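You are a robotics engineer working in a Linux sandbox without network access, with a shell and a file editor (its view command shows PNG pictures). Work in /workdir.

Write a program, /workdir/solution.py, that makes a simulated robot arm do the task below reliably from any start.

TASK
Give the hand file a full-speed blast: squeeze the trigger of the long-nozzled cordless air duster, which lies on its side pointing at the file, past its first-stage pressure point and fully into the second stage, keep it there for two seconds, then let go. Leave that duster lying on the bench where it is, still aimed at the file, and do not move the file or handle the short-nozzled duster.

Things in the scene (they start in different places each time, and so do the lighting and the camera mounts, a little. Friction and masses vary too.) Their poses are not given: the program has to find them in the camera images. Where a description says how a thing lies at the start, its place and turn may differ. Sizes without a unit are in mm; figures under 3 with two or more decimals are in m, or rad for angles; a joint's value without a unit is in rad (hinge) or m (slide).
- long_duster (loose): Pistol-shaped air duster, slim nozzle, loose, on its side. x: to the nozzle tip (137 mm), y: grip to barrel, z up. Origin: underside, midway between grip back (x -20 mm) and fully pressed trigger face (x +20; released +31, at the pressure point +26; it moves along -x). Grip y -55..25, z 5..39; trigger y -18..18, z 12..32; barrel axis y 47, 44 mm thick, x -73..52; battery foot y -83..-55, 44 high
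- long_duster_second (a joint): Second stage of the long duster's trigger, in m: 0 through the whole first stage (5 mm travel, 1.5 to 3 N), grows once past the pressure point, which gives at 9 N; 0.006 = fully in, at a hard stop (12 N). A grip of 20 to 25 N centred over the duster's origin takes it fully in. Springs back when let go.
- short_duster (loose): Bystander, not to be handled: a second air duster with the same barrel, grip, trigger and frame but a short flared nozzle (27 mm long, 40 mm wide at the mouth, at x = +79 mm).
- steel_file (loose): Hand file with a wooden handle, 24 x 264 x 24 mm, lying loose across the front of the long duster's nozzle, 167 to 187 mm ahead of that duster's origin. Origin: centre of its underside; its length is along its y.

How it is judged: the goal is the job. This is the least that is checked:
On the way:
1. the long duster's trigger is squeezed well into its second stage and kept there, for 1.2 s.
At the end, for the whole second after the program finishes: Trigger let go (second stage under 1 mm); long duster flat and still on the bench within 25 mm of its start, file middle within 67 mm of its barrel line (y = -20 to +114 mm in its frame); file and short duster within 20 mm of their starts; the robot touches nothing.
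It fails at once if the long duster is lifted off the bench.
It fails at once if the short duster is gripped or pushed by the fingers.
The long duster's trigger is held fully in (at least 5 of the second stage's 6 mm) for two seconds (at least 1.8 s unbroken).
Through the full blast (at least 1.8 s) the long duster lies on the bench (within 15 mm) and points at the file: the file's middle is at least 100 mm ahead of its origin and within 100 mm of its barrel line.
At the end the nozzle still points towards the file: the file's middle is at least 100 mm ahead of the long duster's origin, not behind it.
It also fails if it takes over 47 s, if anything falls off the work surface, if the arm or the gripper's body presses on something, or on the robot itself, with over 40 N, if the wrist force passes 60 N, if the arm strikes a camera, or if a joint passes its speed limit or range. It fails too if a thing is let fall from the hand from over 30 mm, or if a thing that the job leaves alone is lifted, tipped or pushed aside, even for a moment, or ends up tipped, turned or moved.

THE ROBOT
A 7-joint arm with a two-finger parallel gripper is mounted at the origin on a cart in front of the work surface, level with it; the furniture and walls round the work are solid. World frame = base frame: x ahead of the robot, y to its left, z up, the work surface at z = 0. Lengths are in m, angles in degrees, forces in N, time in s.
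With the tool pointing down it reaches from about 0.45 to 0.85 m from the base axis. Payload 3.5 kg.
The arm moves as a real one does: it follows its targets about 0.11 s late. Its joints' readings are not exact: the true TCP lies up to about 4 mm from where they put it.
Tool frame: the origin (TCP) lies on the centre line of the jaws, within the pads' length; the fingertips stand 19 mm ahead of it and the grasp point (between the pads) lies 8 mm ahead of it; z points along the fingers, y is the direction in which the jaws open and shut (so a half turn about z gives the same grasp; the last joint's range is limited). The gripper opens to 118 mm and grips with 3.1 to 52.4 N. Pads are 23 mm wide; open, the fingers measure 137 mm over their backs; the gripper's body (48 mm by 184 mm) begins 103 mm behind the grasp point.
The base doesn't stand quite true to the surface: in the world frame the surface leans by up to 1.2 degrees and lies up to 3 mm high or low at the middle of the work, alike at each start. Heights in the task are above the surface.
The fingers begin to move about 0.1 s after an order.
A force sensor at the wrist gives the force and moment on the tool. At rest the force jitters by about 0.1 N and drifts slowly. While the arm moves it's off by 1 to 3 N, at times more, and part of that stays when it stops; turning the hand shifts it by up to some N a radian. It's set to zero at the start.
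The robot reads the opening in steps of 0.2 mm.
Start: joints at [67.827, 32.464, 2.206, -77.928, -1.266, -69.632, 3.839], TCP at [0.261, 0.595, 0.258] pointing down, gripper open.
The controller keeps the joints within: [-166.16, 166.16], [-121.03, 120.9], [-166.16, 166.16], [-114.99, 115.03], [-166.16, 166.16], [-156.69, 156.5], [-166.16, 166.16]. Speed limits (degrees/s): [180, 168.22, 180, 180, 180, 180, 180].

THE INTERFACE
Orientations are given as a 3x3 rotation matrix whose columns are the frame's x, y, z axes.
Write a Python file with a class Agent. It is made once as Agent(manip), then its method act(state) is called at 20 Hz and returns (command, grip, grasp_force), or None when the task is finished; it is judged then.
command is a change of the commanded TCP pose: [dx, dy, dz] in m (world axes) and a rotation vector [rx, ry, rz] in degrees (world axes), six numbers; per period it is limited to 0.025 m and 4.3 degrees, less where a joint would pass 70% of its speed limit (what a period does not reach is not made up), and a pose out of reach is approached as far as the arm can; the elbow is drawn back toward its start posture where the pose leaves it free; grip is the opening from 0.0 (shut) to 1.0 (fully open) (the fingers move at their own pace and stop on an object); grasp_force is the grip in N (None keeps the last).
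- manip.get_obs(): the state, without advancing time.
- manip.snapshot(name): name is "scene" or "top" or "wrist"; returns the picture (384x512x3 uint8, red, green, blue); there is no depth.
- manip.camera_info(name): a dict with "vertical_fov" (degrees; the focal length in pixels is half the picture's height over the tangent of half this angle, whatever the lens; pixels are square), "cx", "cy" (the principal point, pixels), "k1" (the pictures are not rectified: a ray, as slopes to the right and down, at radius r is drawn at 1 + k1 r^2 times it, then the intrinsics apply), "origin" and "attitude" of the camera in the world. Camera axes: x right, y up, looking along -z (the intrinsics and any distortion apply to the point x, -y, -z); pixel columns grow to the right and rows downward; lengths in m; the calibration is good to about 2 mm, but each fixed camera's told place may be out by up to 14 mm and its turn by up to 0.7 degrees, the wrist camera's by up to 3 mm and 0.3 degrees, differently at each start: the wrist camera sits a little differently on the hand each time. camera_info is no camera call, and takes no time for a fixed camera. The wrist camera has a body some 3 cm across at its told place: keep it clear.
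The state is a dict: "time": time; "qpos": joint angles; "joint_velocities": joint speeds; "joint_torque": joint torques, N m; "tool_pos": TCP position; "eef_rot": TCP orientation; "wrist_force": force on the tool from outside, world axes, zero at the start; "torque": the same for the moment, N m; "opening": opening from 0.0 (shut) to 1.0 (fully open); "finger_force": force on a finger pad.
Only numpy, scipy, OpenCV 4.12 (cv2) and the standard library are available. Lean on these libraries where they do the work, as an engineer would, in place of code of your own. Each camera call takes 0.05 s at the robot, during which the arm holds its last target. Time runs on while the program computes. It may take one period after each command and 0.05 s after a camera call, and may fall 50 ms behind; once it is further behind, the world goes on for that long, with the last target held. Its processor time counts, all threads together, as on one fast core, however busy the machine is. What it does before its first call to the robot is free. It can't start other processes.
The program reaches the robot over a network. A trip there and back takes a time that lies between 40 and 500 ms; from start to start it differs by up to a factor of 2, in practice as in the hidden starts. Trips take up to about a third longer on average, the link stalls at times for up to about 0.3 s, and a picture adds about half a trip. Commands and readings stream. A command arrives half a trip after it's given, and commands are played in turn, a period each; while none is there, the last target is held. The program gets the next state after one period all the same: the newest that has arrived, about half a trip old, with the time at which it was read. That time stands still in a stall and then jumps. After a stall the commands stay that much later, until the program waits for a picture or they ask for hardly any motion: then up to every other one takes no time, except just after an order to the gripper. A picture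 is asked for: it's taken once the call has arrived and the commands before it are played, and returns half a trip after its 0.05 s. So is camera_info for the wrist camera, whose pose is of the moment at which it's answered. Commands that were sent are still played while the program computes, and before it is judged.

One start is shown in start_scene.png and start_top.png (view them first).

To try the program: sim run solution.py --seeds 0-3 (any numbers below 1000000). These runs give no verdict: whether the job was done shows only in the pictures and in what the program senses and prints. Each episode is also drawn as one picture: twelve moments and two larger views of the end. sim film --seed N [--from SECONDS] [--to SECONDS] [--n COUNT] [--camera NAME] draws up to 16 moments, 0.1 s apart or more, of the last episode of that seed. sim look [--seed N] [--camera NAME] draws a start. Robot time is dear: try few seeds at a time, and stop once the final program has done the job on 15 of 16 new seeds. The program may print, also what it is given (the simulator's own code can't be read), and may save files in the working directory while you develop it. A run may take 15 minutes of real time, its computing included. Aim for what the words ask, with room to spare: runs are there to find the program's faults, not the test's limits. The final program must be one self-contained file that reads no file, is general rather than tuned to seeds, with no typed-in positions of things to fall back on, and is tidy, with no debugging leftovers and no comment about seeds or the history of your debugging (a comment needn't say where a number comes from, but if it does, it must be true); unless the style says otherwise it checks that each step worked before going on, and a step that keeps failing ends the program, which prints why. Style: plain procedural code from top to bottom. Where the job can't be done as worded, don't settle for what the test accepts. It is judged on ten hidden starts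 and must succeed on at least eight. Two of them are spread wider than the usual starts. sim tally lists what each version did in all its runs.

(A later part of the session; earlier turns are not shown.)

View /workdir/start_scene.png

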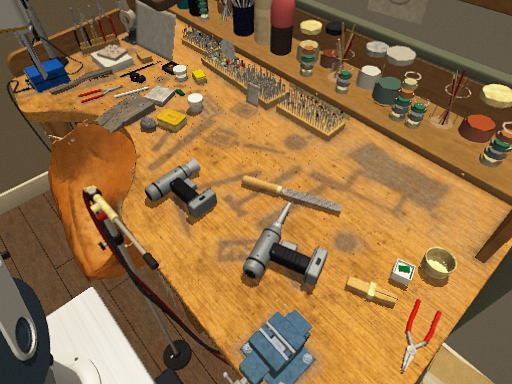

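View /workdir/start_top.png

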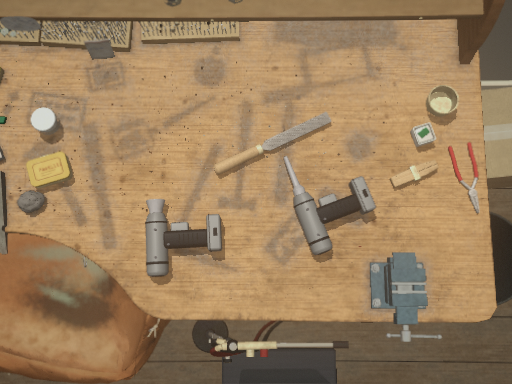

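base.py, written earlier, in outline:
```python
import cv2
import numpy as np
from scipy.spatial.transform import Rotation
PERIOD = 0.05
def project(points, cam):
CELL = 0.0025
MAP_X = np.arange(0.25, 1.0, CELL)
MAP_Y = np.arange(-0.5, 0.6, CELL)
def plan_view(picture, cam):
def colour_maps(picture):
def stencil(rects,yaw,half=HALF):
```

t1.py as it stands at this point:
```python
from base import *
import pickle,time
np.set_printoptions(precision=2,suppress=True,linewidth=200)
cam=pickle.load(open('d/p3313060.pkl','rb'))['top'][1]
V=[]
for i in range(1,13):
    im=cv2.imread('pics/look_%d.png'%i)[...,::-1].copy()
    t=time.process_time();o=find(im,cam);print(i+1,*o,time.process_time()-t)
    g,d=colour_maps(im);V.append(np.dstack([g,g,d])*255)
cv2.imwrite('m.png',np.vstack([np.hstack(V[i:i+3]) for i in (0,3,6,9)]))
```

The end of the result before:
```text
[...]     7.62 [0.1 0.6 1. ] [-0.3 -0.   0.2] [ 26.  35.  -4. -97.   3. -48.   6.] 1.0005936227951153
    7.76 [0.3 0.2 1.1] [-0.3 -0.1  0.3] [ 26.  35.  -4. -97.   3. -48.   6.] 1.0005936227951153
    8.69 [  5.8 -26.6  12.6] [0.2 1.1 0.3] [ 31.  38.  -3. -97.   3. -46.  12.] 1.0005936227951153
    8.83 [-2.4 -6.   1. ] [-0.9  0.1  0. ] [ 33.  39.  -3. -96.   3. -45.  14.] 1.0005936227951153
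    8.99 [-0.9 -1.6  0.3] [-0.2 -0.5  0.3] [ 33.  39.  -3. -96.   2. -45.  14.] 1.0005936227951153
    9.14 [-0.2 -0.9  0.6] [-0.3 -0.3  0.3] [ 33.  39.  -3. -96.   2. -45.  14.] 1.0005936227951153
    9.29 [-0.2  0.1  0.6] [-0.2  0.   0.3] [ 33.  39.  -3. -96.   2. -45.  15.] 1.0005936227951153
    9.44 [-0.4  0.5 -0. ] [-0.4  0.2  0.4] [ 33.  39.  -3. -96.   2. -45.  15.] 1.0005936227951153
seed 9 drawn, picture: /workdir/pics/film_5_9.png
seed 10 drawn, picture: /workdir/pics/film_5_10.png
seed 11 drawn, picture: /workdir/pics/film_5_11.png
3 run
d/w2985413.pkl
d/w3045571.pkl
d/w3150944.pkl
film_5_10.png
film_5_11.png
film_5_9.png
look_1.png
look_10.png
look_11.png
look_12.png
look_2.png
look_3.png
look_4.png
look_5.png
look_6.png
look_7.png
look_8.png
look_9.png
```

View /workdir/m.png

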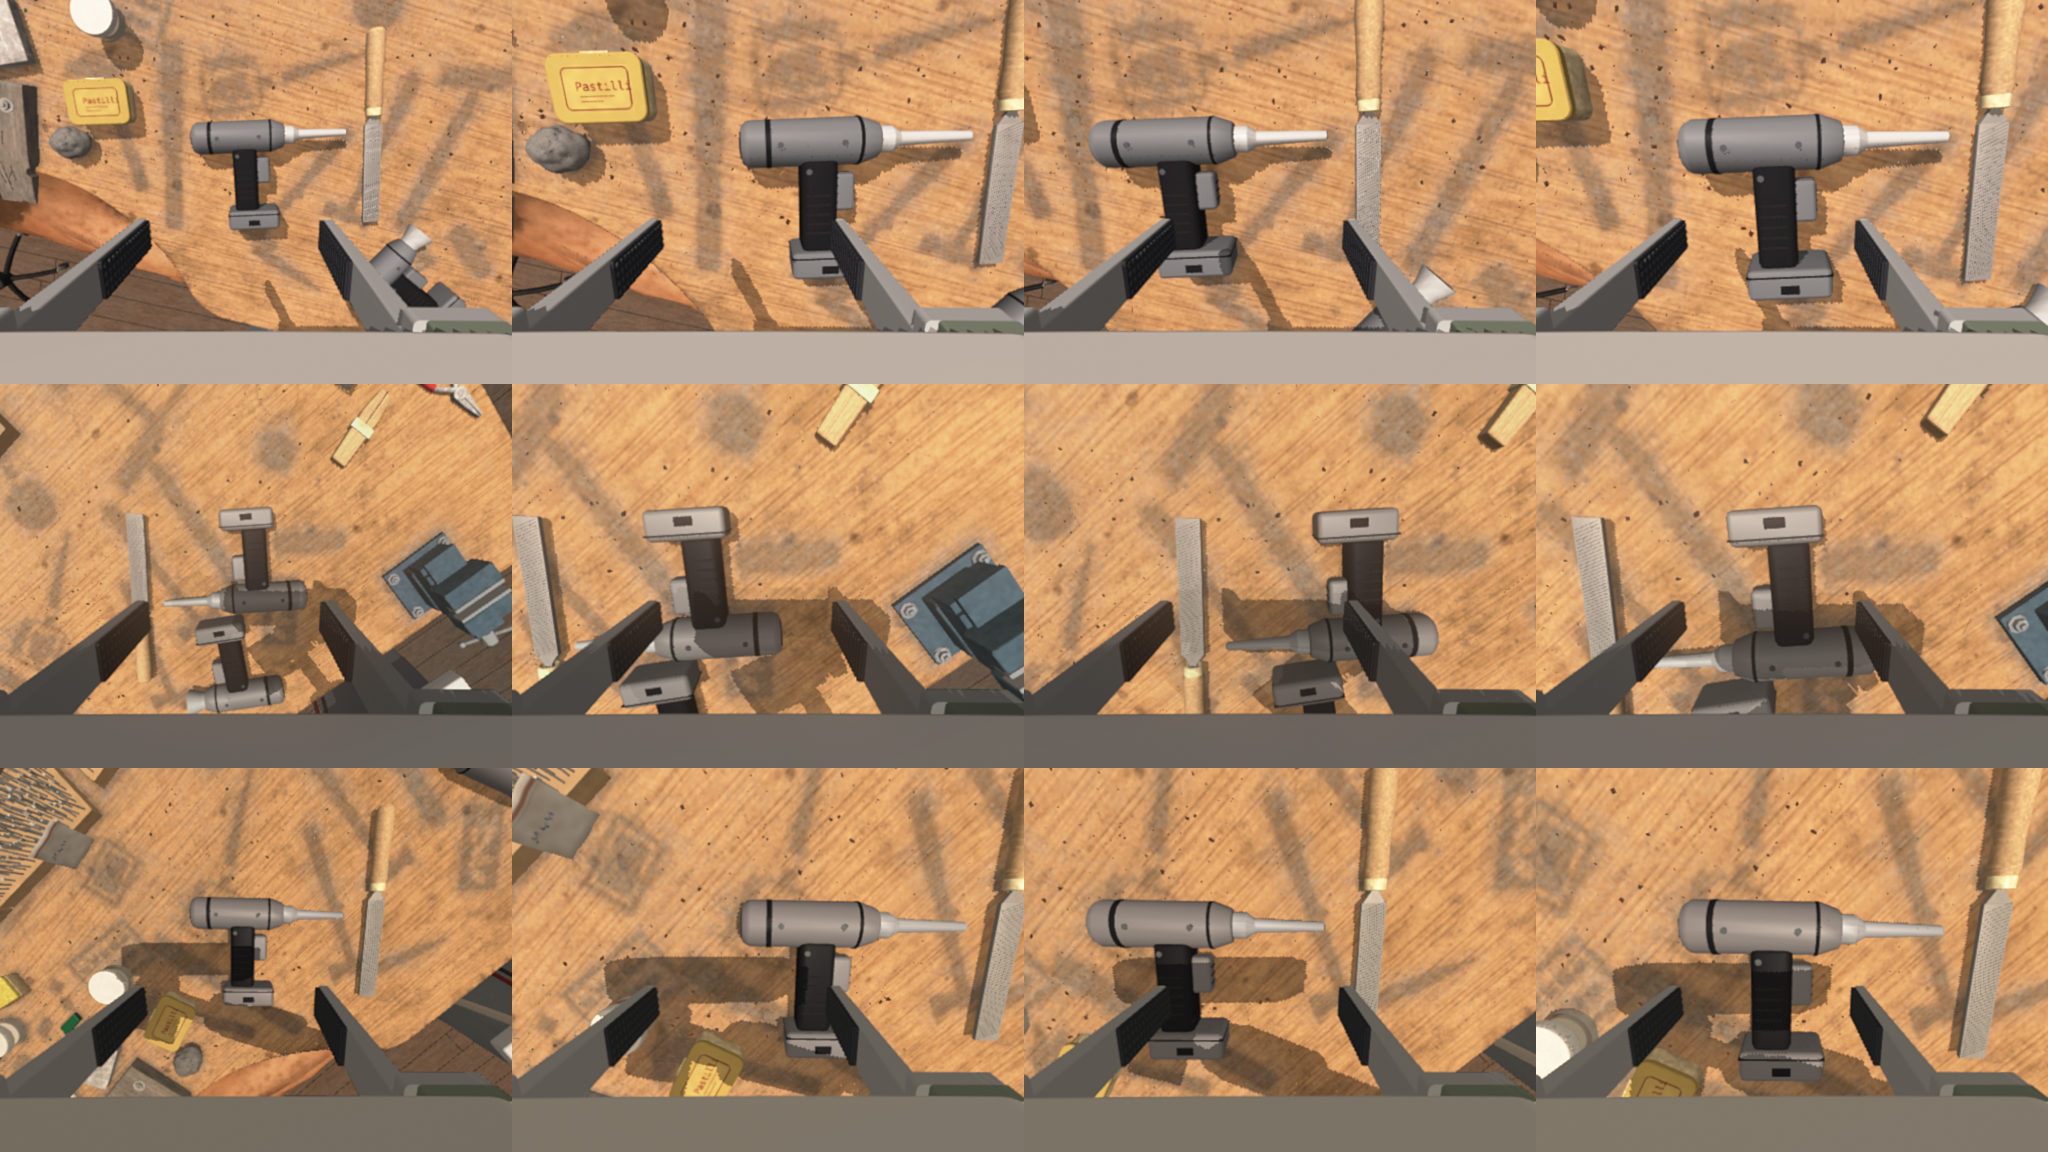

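```bash
cd /workdir; cat > t2.py <<'E'
from base import *
import pickle,glob
from scipy.optimize import least_squares
np.set_printoptions(precision=4,suppress=True,linewidth=200)
def greyness(picture):
    rgb = picture.astype(np.float32)
    warmth = (rgb[..., 0] - rgb[..., 2]) / (rgb.sum(2) + 150)
    wood=np.percentile(warmth,65)
    return np.clip((0.55 - warmth / wood) / 0.12, -1, 1)
R=[];Q=[];P=[]
for f in sorted(glob.glob('d/w*')):
    o,D=pickle.load(open(f,'rb'));R.append(np.hstack([greyness(D[i][0]) for i in (0,1,4)]))
    for d in D:Q.append(d[2]['qpos']);P.append(d[2]['tool_pos'])
    d=D[4];print(d[2]['eef_rot'].T@(d[1]['origin']-d[2]['tool_pos']))
R.append(np.hstack([greyness(cv2.imread(n)[...,::-1]) for n in ('start_top.png','pics/look_9.png','pics/look_5.png')]))
cv2.imwrite('m.png',(np.vstack(R)*127+128).astype(np.uint8))
def fk(q,L):
    r=lambda a,v:Rotation.from_euler(a,v,degrees=True).as_matrix()
    M=r('z',q[0]);p=M@[L[4],0,L[0]];M=M@r('y',q[1])@r('z',q[2]);p=p+M@[L[5],0,L[1]]
    M=M@r('y',-q[3]);p=p+M@[L[6],0,L[2]];M=M@r('z',q[4])@r('y',-q[5]);return p+M@[0,0,L[3]]
s=least_squares(lambda L:np.concatenate([fk(q,np.r_[L,0,0,0])-p for q,p in zip(Q,P)]),[.3,.4,.4,.3]);print(s.x,abs(s.fun).max())
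L=s.x
d=np.sqrt(L[1]**2+L[2]**2+2*L[1]*L[2]*np.cos(np.radians(115)));print(d)
for z in (.03,.09,.25):print(z,np.sqrt(d*d-(z+L[3]-L[0])**2))
o,D=pickle.load(open(sorted(glob.glob('d/w*'))[0],'rb'))
cv2.imwrite('z.png',cv2.resize(D[4][0][100:320,120:430,::-1],None,fx=4,fy=4,interpolation=cv2.INTER_CUBIC))
E
python3 t2.py
```

View /workdir/m.png

View /workdir/z.png

View /workdir/pics/film_5_9.png

```text
[ 0.073   0.0151 -0.1663]
[ 0.073   0.0151 -0.1663]
[ 0.073   0.0151 -0.1663]
[0.5961 0.4531 0.4283 0.5628] 0.033260869018471445
0.47402881647693823
0.03 0.47401718114773467
0.09 0.4706281337685097
0.25 0.42160840403261207
```

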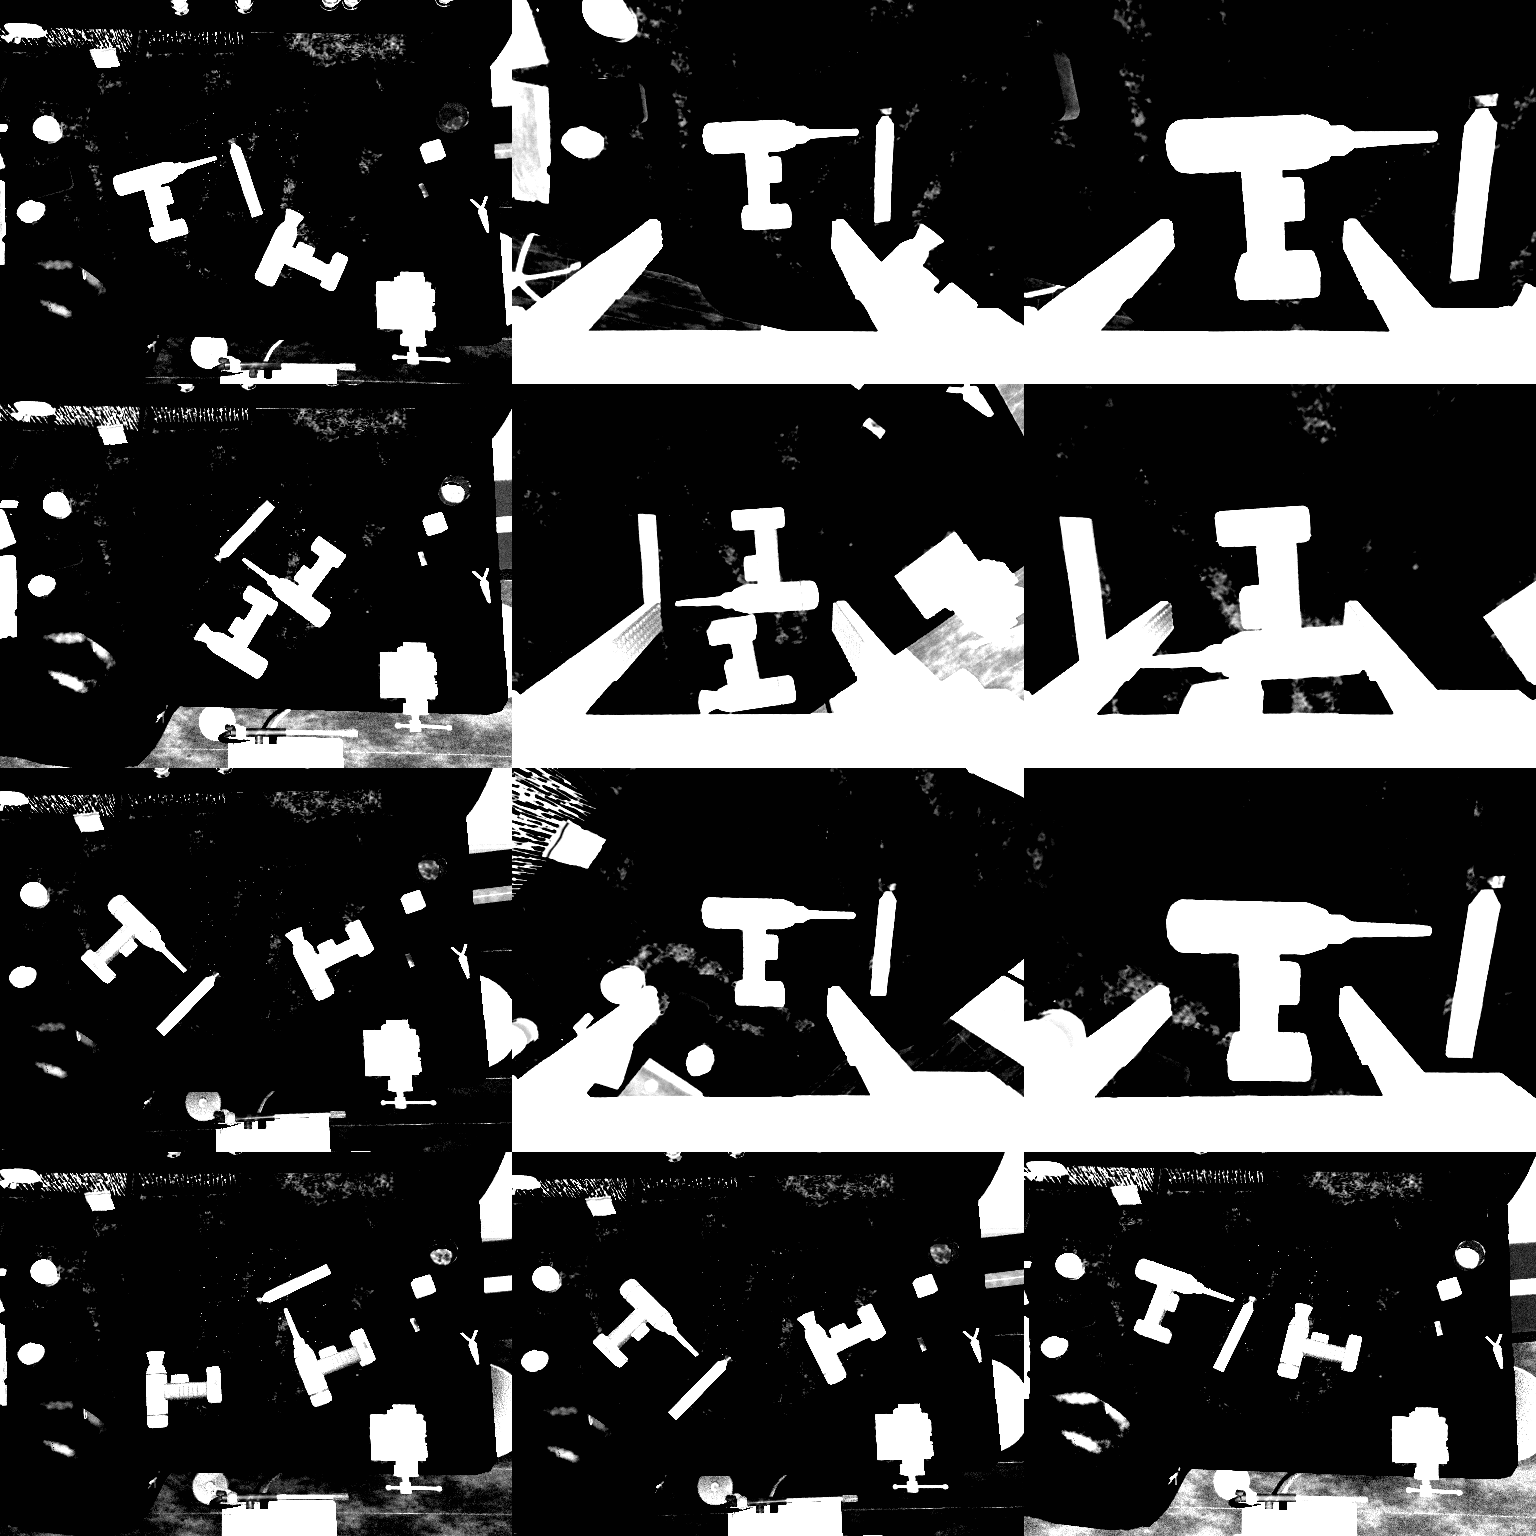

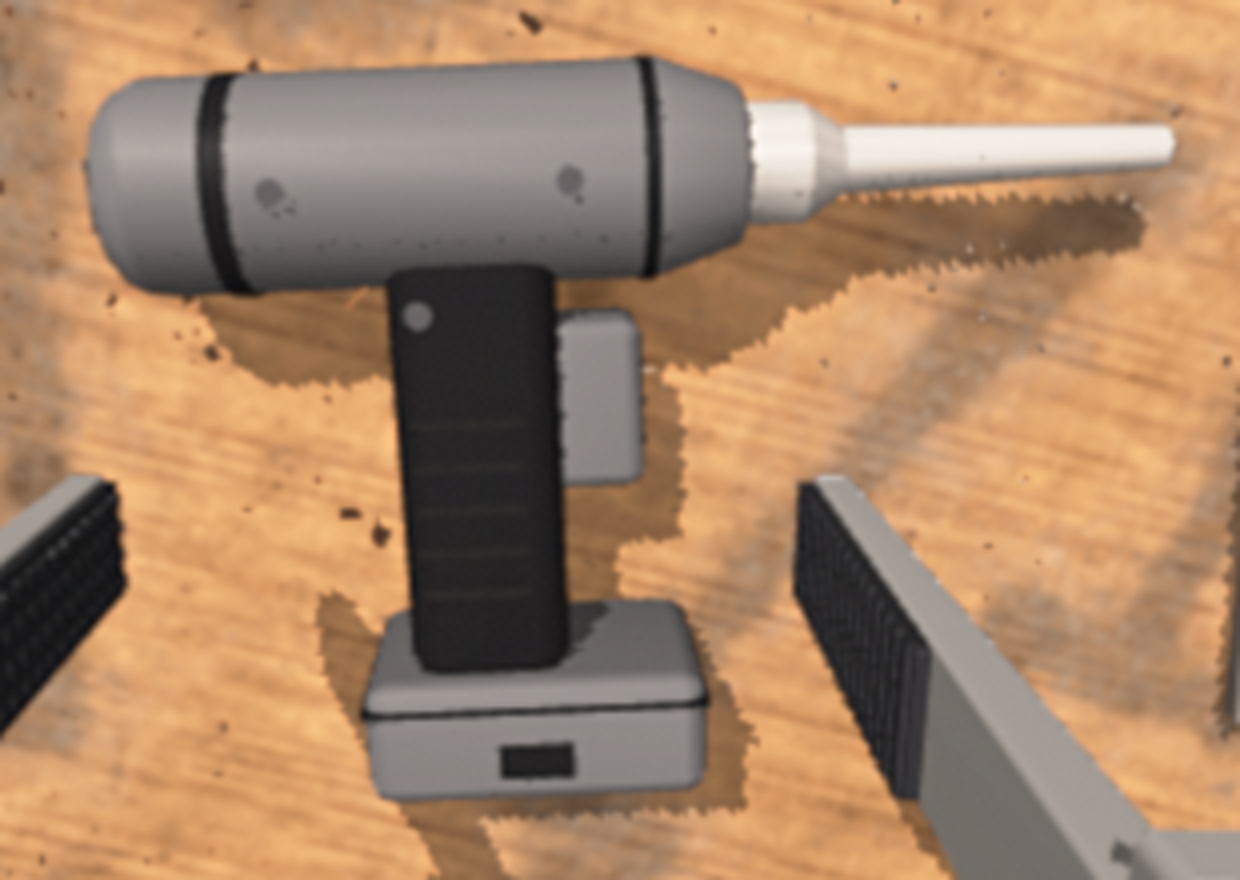

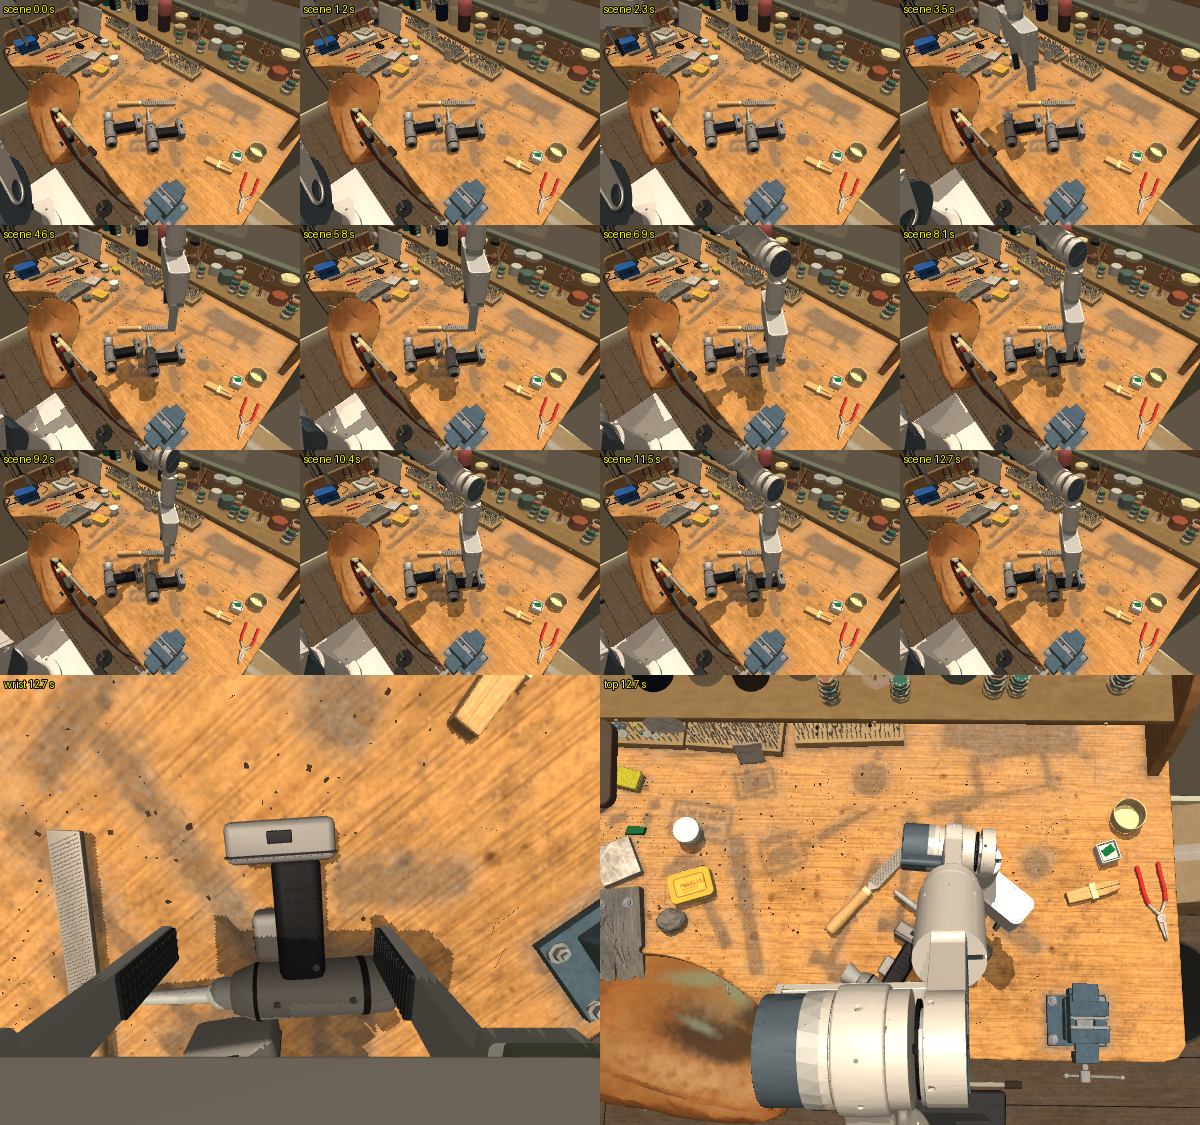

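```bash
cd /workdir; cat > solution.py <<'E'
"""Give the file a two-second full blast from the long-nozzled air duster.

The top camera picks out the long duster and the wrist camera measures its pose.
The jaws then straddle grip and trigger from above and squeeze where the duster
lies; the gap between them tells how far the trigger is in.

A duster pose is (x, y, z, yaw) in m and rad.
"""
import itertools

import cv2
import numpy as np
from scipy import ndimage
from scipy.optimize import least_squares
from scipy.spatial.transform import Rotation

PERIOD = 0.05
STILL = np.zeros(6)

FULL_GAP = 0.118        # jaws wide open
STRADDLE_GAP = 0.080    # jaws clear of the grip and the released trigger
BLAST_GAP = 0.0406      # at or under this the trigger is fully in (hard stop at 40 mm)
MISSED_GAP = 0.037      # under this the pad is not on the trigger
SQUEEZE_FORCES = (24.0, 30.0)   # N, first and second try
BLAST_TIME = 2.0
BUMP_FORCE = 7.0

# TCP in the duster's frame. The jaws are centred between the grip's back and the
# pressure point, so that the duster ends up where it lay once it is let go.
SQUEEZE_POINT = np.array([0.003, 0.0, 0.028])
HOVER_POINT = np.array([0.003, 0.0, 0.095])
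SURVEY_POINT = np.array([0.020, 0.0, 0.240])

# Plan view of the bench, and rectangles (x0, x1, y0, y1) of a duster in it, in mm.
CELL = 0.0025
PLAN_X = np.arange(0.25, 1.0, CELL)
PLAN_Y = np.arange(-0.5, 0.65, CELL)
STENCIL_RADIUS = 60     # cells
BODY_PLAN = [(-73, 48, 25, 69), (-20, 14, -55, 25), (14, 31, -18, 18), (-30, 36, -83, -55)]
LONG_NOZZLE_PLAN = [(88, 132, 44, 50)]
FLARE_PLAN = [(70, 78, 31, 36), (70, 78, 58, 63)]


class StepFailed(Exception):
    """A step did not work and the program has to end."""


# ---------------------------------------------------------------- shapes

def box(xs, ys, zs, bevel=0):
    """Corners (m) of a box with bevelled edges, given in mm."""
    limits = np.array([xs, ys, zs], float)
    signs = np.array(list(itertools.product((-1, 1), repeat=3)))
    half = np.ptp(limits, axis=1) / 2 - bevel
    corners = [limits.mean(1) + signs * (half + bevel * axis) for axis in np.eye(3)]
    return np.vstack(corners) / 1000


def turned(*profile):
    """Points (m) of a solid about the barrel axis, from (x, radius) pairs in mm."""
    angles = np.radians(np.arange(0, 360, 15))
    return np.array([(x, 47 + r * np.cos(a), 22 + r * np.sin(a))
                     for x, r in profile for a in angles]) / 1000


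DUSTER_PARTS = [
    turned((-73, 15), (-70, 19.5), (-64, 22), (34, 22), (52, 15)),  # barrel
    turned((52, 12), (64, 12), (71, 7)),                            # nozzle collar
    turned((71, 7), (137, 4.5)),                                    # nozzle
    box((-20, 14), (-60, 35), (5, 39), 3),                          # grip
    box((10, 31), (-18, 18), (12, 32), 2),                          # trigger
    box((-30, 36), (-83, -55), (0, 44), 3),                         # battery foot
]
OPEN_HAND_PARTS = [     # tool frame, with a margin
    box((-17, 17), (54, 76), (-95, 23)),
    box((-17, 17), (-76, -54), (-95, 23)),
    box((-28, 28), (-92, 92), (-110, -92)),
]


def place(points, pose):
    """World coordinates of points given in the duster's frame."""
    return Rotation.from_euler("z", pose[3]).apply(points) + pose[:3]


# ---------------------------------------------------------------- vision

def project(points, camera):
    """Pixels (column, row) at which world points are drawn."""
    local = (points - camera["origin"]) @ camera["attitude"]
    slopes = local[..., :2] * [1, -1] / -local[..., 2:]
    slopes *= 1 + camera["k1"] * (slopes ** 2).sum(-1, keepdims=True)
    focal = 384 / 2 / np.tan(np.radians(camera["vertical_fov"]) / 2)
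    return slopes * focal + [camera["cx"], camera["cy"]]


def greyness(picture):
    """1 where the picture is grey or black, 0 on the wood, lit or shaded."""
    rgb = picture.astype(np.float32)
    warmth = (rgb[..., 0] - rgb[..., 2]) / (rgb.sum(2) + 150)
    wood = float(np.percentile(warmth, 65))
    return np.clip(0.5 + (0.55 - warmth / wood) / 0.24, 0, 1)


def stencil(rectangles, yaw):
    """Plan-view mask of turned rectangles, centred on the duster's origin."""
    mask = np.zeros((2 * STENCIL_RADIUS + 1,) * 2, np.float32)
    for x0, x1, y0, y1 in rectangles:
        corners = np.array([[x0, y0, 0], [x1, y0, 0], [x1, y1, 0], [x0, y1, 0]]) / 1000
        cells = place(corners, (0, 0, 0, yaw))[:, :2] / CELL + STENCIL_RADIUS
        cv2.fillConvexPoly(mask, np.round(cells * 16).astype(np.int32), 1, shift=4)
    return mask


def body_score(plan, yaw):
    """For each cell: how much greyer a duster's body placed there is than its rim."""
    body = stencil(BODY_PLAN, yaw)
    rim = cv2.dilate(body, np.ones((11, 11))) - cv2.dilate(body, np.ones((3, 3)))
    return cv2.filter2D(plan, -1, body / body.sum() - rim / rim.sum())


def spot_long_duster(grey, camera):
    """Rough pose of the duster body that carries the long nozzle, or None."""
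    x, y = np.meshgrid(PLAN_X, PLAN_Y)
    pixels = project(np.dstack([x, y, np.full_like(x, 0.024)]), camera)
    plan = cv2.remap(grey, pixels.astype(np.float32), None, cv2.INTER_LINEAR)
    yaws = np.radians(np.arange(0, 360, 5))
    scores = np.array([body_score(plan, yaw) for yaw in yaws])
    best = scores.max(0)
    while True:
        _, score, _, (column, row) = cv2.minMaxLoc(best)
        if score < 0.55:
            return None
        yaw = yaws[scores[:, row, column].argmax()]
        patch = cv2.getRectSubPix(plan, (2 * STENCIL_RADIUS + 1,) * 2, (column, row))
        nozzle, yaw = max((np.average(patch, weights=stencil(LONG_NOZZLE_PLAN, near)), near)
                          for near in yaw + np.radians(np.arange(-5, 6)))
        flare = np.average(patch, weights=stencil(FLARE_PLAN, yaw))
        if nozzle > 0.6 and nozzle > flare + 0.2:
            return np.array([PLAN_X[column], PLAN_Y[row], 0.0, yaw])
        cv2.circle(best, (column, row), 16, 0, -1)


def visible_outline(pose, camera, hand_parts):
    """Points of the duster model on its silhouette that the hand does not hide."""
    solids = [place(part, pose) for part in DUSTER_PARTS] + hand_parts
    drawn = [project(solid, camera).astype(np.float32) for solid in solids]
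    hulls = [cv2.convexHull(pixels) for pixels in drawn]
    outline = []
    for index, part in enumerate(DUSTER_PARTS):
        ring = part[cv2.convexHull(drawn[index], returnPoints=False).ravel()]
        points = np.vstack([np.linspace(a, b, 1 + int(np.linalg.norm(b - a) / 0.002), False)
                            for a, b in zip(ring, np.roll(ring, 1, axis=0))])
        others = hulls[:index] + hulls[index + 1:]
        for point, pixel in zip(points, project(place(points, pose), camera)):
            if all(cv2.pointPolygonTest(hull, tuple(pixel), False) < 0 for hull in others):
                outline.append(point)
    return np.array(outline)


def outline_error(pose, outline, camera, distance):
    """Signed distance in pixels from each outline point to the silhouette seen."""
    pixels = project(place(outline, pose), camera)
    return ndimage.map_coordinates(distance, pixels.T[::-1], order=1, mode="nearest")


def fit_duster(grey, camera, state, pose):
    """Fit the model to a wrist picture: the pose, and the share of outline that matches."""
    inside = cv2.GaussianBlur(grey, (0, 0), 0.8) > 0.5
    distance = np.where(inside, 0.5 - ndimage.distance_transform_edt(inside),
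                        ndimage.distance_transform_edt(~inside) - 0.5)
    hand_parts = [part @ state["eef_rot"].T + state["tool_pos"] for part in OPEN_HAND_PARTS]
    for tolerance in (6.0, 2.0, 1.0):
        outline = visible_outline(pose, camera, hand_parts)
        fit = least_squares(outline_error, pose, args=(outline, camera, distance), loss="cauchy",
                            f_scale=tolerance, x_scale=(0.001, 0.001, 0.002, 0.01), max_nfev=30)
        pose = fit.x
    return pose, np.mean(np.abs(fit.fun) < 2.0)


def find_from_top(manip):
    """Rough pose of the long duster from the top camera."""
    for _ in range(3):
        pose = spot_long_duster(greyness(manip.snapshot("top")), manip.camera_info("top"))
        if pose is not None:
            return pose
    raise StepFailed("the top camera shows no long-nozzled duster")


def measure_from_wrist(manip, guess=None):
    """Pose of the long duster from the wrist camera; without a good guess it is searched for."""
    for _ in range(3):
        grey = greyness(manip.snapshot("wrist"))
        camera = manip.camera_info("wrist")
        if guess is None:
            guess = spot_long_duster(grey, camera)
        if guess is not None:
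            pose, match = fit_duster(grey, camera, manip.get_obs(), guess)
            if match > 0.65 and abs(pose[2]) < 0.02:
                return pose
        guess = None
    raise StepFailed("the wrist camera shows no long-nozzled duster lying on the bench")


# ---------------------------------------------------------------- motion
# These are generators that yield one order per period. `robot` is a dict of the
# interface ("manip") and the standing orders to the gripper ("gap", "force").

def order(robot, command=STILL):
    return command, robot["gap"] / FULL_GAP, robot["force"]


def jaw_gap(robot):
    return robot["manip"].get_obs()["opening"] * FULL_GAP


def pause(robot, seconds):
    for _ in range(round(seconds / PERIOD)):
        yield order(robot)


def settle(robot):
    """Wait for the orders on their way to be played and for the TCP to come to rest."""
    yield from pause(robot, 0.5)
    track = []
    for _ in range(30):
        yield order(robot)
        state = robot["manip"].get_obs()
        track.append(np.r_[state["time"], state["tool_pos"]])
        spread = np.ptp(track[-7:], axis=0)
        if spread[0] > 0.24 and spread[1:].max() < 0.0007:
            return


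def pose_error(robot, position, attitude):
    """The command that would take the TCP from where it is to the given pose."""
    state = robot["manip"].get_obs()
    turn = Rotation.from_matrix(attitude @ state["eef_rot"].T).as_rotvec(degrees=True)
    return np.r_[position - state["tool_pos"], turn]


def smooth_steps(change, speed):
    """Split a change of pose into commands that start and stop gently."""
    seconds = max(np.linalg.norm(change[:3]) / speed, np.linalg.norm(change[3:]) / 45, 0.3)
    progress = (1 - np.cos(np.linspace(0, np.pi, round(seconds / PERIOD) + 1))) / 2
    return np.outer(np.diff(progress), change)


def move(robot, position, attitude, speed, tolerance):
    """Move in a straight line, and correct until the TCP is within tolerance."""
    error = pose_error(robot, position, attitude)
    for _ in range(3):
        for step in smooth_steps(error, speed):
            yield order(robot, step)
        yield from settle(robot)
        error = pose_error(robot, position, attitude)
        if np.linalg.norm(error[:3]) < tolerance and np.linalg.norm(error[3:]) < 2:
            return
    raise StepFailed(f"the arm does not reach {position.round(3)}: off by {error.round(3)}")


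def hand_attitude(pose, heading):
    """Hand down, jaws along the duster's x, the camera on the side nearer to heading."""
    across = Rotation.from_euler("z", pose[3]).apply([0, 1, 0])
    across *= np.copysign(1, across @ heading)
    down = np.array([0.0, 0.0, -1.0])
    return np.column_stack([across, np.cross(down, across), down])


def straddle(robot, position, attitude):
    """Lower the jaws round grip and trigger. True if they got there without a bump."""
    manip = robot["manip"]
    rest = manip.get_obs()["wrist_force"]
    steps = smooth_steps(pose_error(robot, position, attitude), 0.03)
    for next_order in itertools.chain((order(robot, step) for step in steps), settle(robot)):
        yield next_order
        if np.linalg.norm(manip.get_obs()["wrist_force"] - rest) > BUMP_FORCE:
            print("The fingers met something on the way down.")
            return False
    if np.linalg.norm(pose_error(robot, position, attitude)[:3]) > 0.0015:
        yield from move(robot, position, attitude, 0.03, 0.003)
    return True


def blast(robot):
    """Squeeze the trigger to its stop and keep it there. True if it stayed fully in."""
    for robot["gap"] in np.arange(STRADDLE_GAP, MISSED_GAP, -0.002):
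        yield order(robot)
    robot["gap"] = 0.0
    for _ in range(round(3.0 / PERIOD)):
        yield order(robot)
        if jaw_gap(robot) <= BLAST_GAP:
            break
    start = robot["manip"].get_obs()["time"]
    while MISSED_GAP < jaw_gap(robot) <= BLAST_GAP:
        held = robot["manip"].get_obs()["time"] - start
        if held >= BLAST_TIME:
            print(f"Trigger fully in for {held:.2f} s, jaws at {jaw_gap(robot) * 1000:.1f} mm.")
            return True
        yield order(robot)
    print(f"The trigger is not fully in: the jaws are at {jaw_gap(robot) * 1000:.1f} mm.")
    return False


def open_jaws(robot, gap):
    """Bring the jaws gently to the given gap."""
    present = jaw_gap(robot)
    for robot["gap"] in np.linspace(present, gap, 2 + int(abs(gap - present) / 0.003)):
        yield order(robot)
    for _ in range(round(3.0 / PERIOD)):
        if abs(jaw_gap(robot) - gap) < 0.002:
            return
        yield order(robot)
    raise StepFailed(f"the jaws do not go to {gap * 1000:.0f} mm")


# ---------------------------------------------------------------- the job

def job(manip):
    robot = {"manip": manip, "gap": FULL_GAP, "force": SQUEEZE_FORCES[0]}

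    # Find the long duster, then look at it from above, twice and ever closer.
    pose = find_from_top(manip)
    attitude = hand_attitude(pose, pose[:3])
    yield from move(robot, place(SURVEY_POINT, pose), attitude, 0.2, 0.01)
    pose = measure_from_wrist(manip)
    attitude = hand_attitude(pose, attitude[:, 0])
    yield from move(robot, place(HOVER_POINT, pose), attitude, 0.12, 0.005)
    start = pose = measure_from_wrist(manip, pose)

    # Go down, squeeze, let go, come up and look again; a second try if that failed.
    for robot["force"] in SQUEEZE_FORCES:
        attitude = hand_attitude(pose, attitude[:, 0])
        yield from open_jaws(robot, STRADDLE_GAP)
        yield from move(robot, place(HOVER_POINT, pose), attitude, 0.06, 0.003)
        done = yield from straddle(robot, place(SQUEEZE_POINT, pose), attitude)
        if done:
            done = yield from blast(robot)
            yield from open_jaws(robot, STRADDLE_GAP)
        yield from move(robot, place(HOVER_POINT, pose), attitude, 0.08, 0.005)
        yield from open_jaws(robot, FULL_GAP)
        pose = measure_from_wrist(manip, pose)
        if done:
            break
    else:
        raise StepFailed("no try held the trigger fully in")

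    # The duster has to lie where it lay, aimed as it was.
    shift = np.linalg.norm(pose[:2] - start[:2]) * 1000
    turn = abs((np.degrees(pose[3] - start[3]) + 180) % 360 - 180)
    outcome = f"the duster moved {shift:.1f} mm and turned {turn:.1f} degrees"
    if shift > 15 or turn > 8:
        raise StepFailed(outcome)
    print(f"Done; {outcome}.")


class Agent:
    def __init__(self, manip):
        self.orders = job(manip)

    def act(self, state):
        try:
            return next(self.orders, None)
        except StepFailed as failure:
            print(f"Stopped: {failure}.")
            return None
E
cat > t3.py <<'E'
from solution import *
import pickle,glob,time
np.set_printoptions(precision=1,suppress=True,linewidth=200)
R=[]
U=np.array([1000,1000,1000,57.3])
for f in sorted(glob.glob('d/w*')):
    o,D=pickle.load(open(f,'rb'));row=[]
    print('top',spot_long_duster(greyness(D[0][0]),D[0][1])*U)
    for im,cam,st in D[1:]:
        g=greyness(im);t=time.process_time();p0=spot_long_duster(g,cam);t1=time.process_time()
        if p0 is None: print('none');p0=p
        p,m=fit_duster(g,cam,st,p0);print(p0*U,p*U,round(m,2),t1-t,time.process_time()-t1)
        v=cv2.resize(im,None,fx=2,fy=2)
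        hp=[part @ st["eef_rot"].T + st["tool_pos"] for part in OPEN_HAND_PARTS]
        for q in project(place(visible_outline(p,cam,hp),p),cam):cv2.circle(v,tuple(np.round(q*2+.5).astype(int)),1,(0,255,0),-1)
        for h in hp: cv2.polylines(v,[cv2.convexHull((project(h,cam)*2).astype(np.int32))],True,(255,0,0))
        row.append(v[180:700,100:950])
    R.append(np.hstack([row[1],row[3]]))
cv2.imwrite('m.png',np.vstack(R)[...,::-1])
cam=D[0][1]
for i in range(1,13):print(i+1,spot_long_duster(greyness(cv2.imread('pics/look_%d.png'%i)[...,::-1]),cam)*U)
E
python3 t3.py
```

View /workdir/m.png

```text
top [525.  282.5   0.  287. ]
[537.5 282.5   0.  288. ] [537.7 283.3  -0.8 287.7] 0.94 0.3807472219999999 0.05879943600000015
[540. 280.   0. 287.] [539.  281.8  -0.7 287.5] 1.0 0.3918015009999998 0.055843443000000104
[537.5 285.    0.  288. ] [538.7 285.2   0.3 287.4] 0.88 0.3786651619999999 0.05685619399999986
[537.5 285.    0.  288. ] [538.5 284.6   0.5 287.7] 0.91 0.37573177899999965 0.05545596200000036
top [542.5  -7.5   0.   53. ]
[527.5 -12.5   0.   53. ] [527.7 -13.2  -3.   53.8] 0.97 0.361604979 0.05819773400000017
[527.5 -12.5   0.   60. ] [527.8 -12.7  -2.4  54.7] 0.87 0.3561902629999998 0.054660722000000384
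[525. -15.   0.  53.] [525.4 -13.1  -3.6  54.2] 0.89 0.3704348160000004 0.054140551999999786
[527.5 -12.5   0.   53. ] [527.3 -13.2  -3.3  54. ] 0.82 0.3817619030000001 0.05642026299999969
top [580. 340.   0. 225.]
[580. 340.   0. 225.] [581.1 340.2  -0.3 224.2] 0.94 0.36666964100000055 0.054596772000000016
[575. 340.   0. 225.] [578.4 338.1  -1.8 224.2] 0.99 0.3636621910000004 0.056212353999999465
[580.  342.5   0.  225. ] [580.8 339.9   2.2 224.2] 0.9 0.3770387590000004 0.0571134639999995
[580. 340.   0. 225.] [580.7 339.2  -0.3 224.1] 0.94 0.37358445600000056 0.05652342399999988
2 [420. 140.   0. 347.]
3 [640.  -37.5   0.   72. ]
4 [635.  272.5   0.  223. ]
5 [ 502.5 -112.5    0.    55. ]
6 [632.5 302.5   0.  248. ]
7 [655. -10.   0. 139.]
8 [397.5 277.5   0.  305. ]
9 [522.5 -42.5   0.   52. ]
10 [580. 340.   0. 225.]
11 [525.  267.5   0.  285. ]
12 [640.   67.5   0.  242. ]
13 [702.5   5.    0.  243. ]
```

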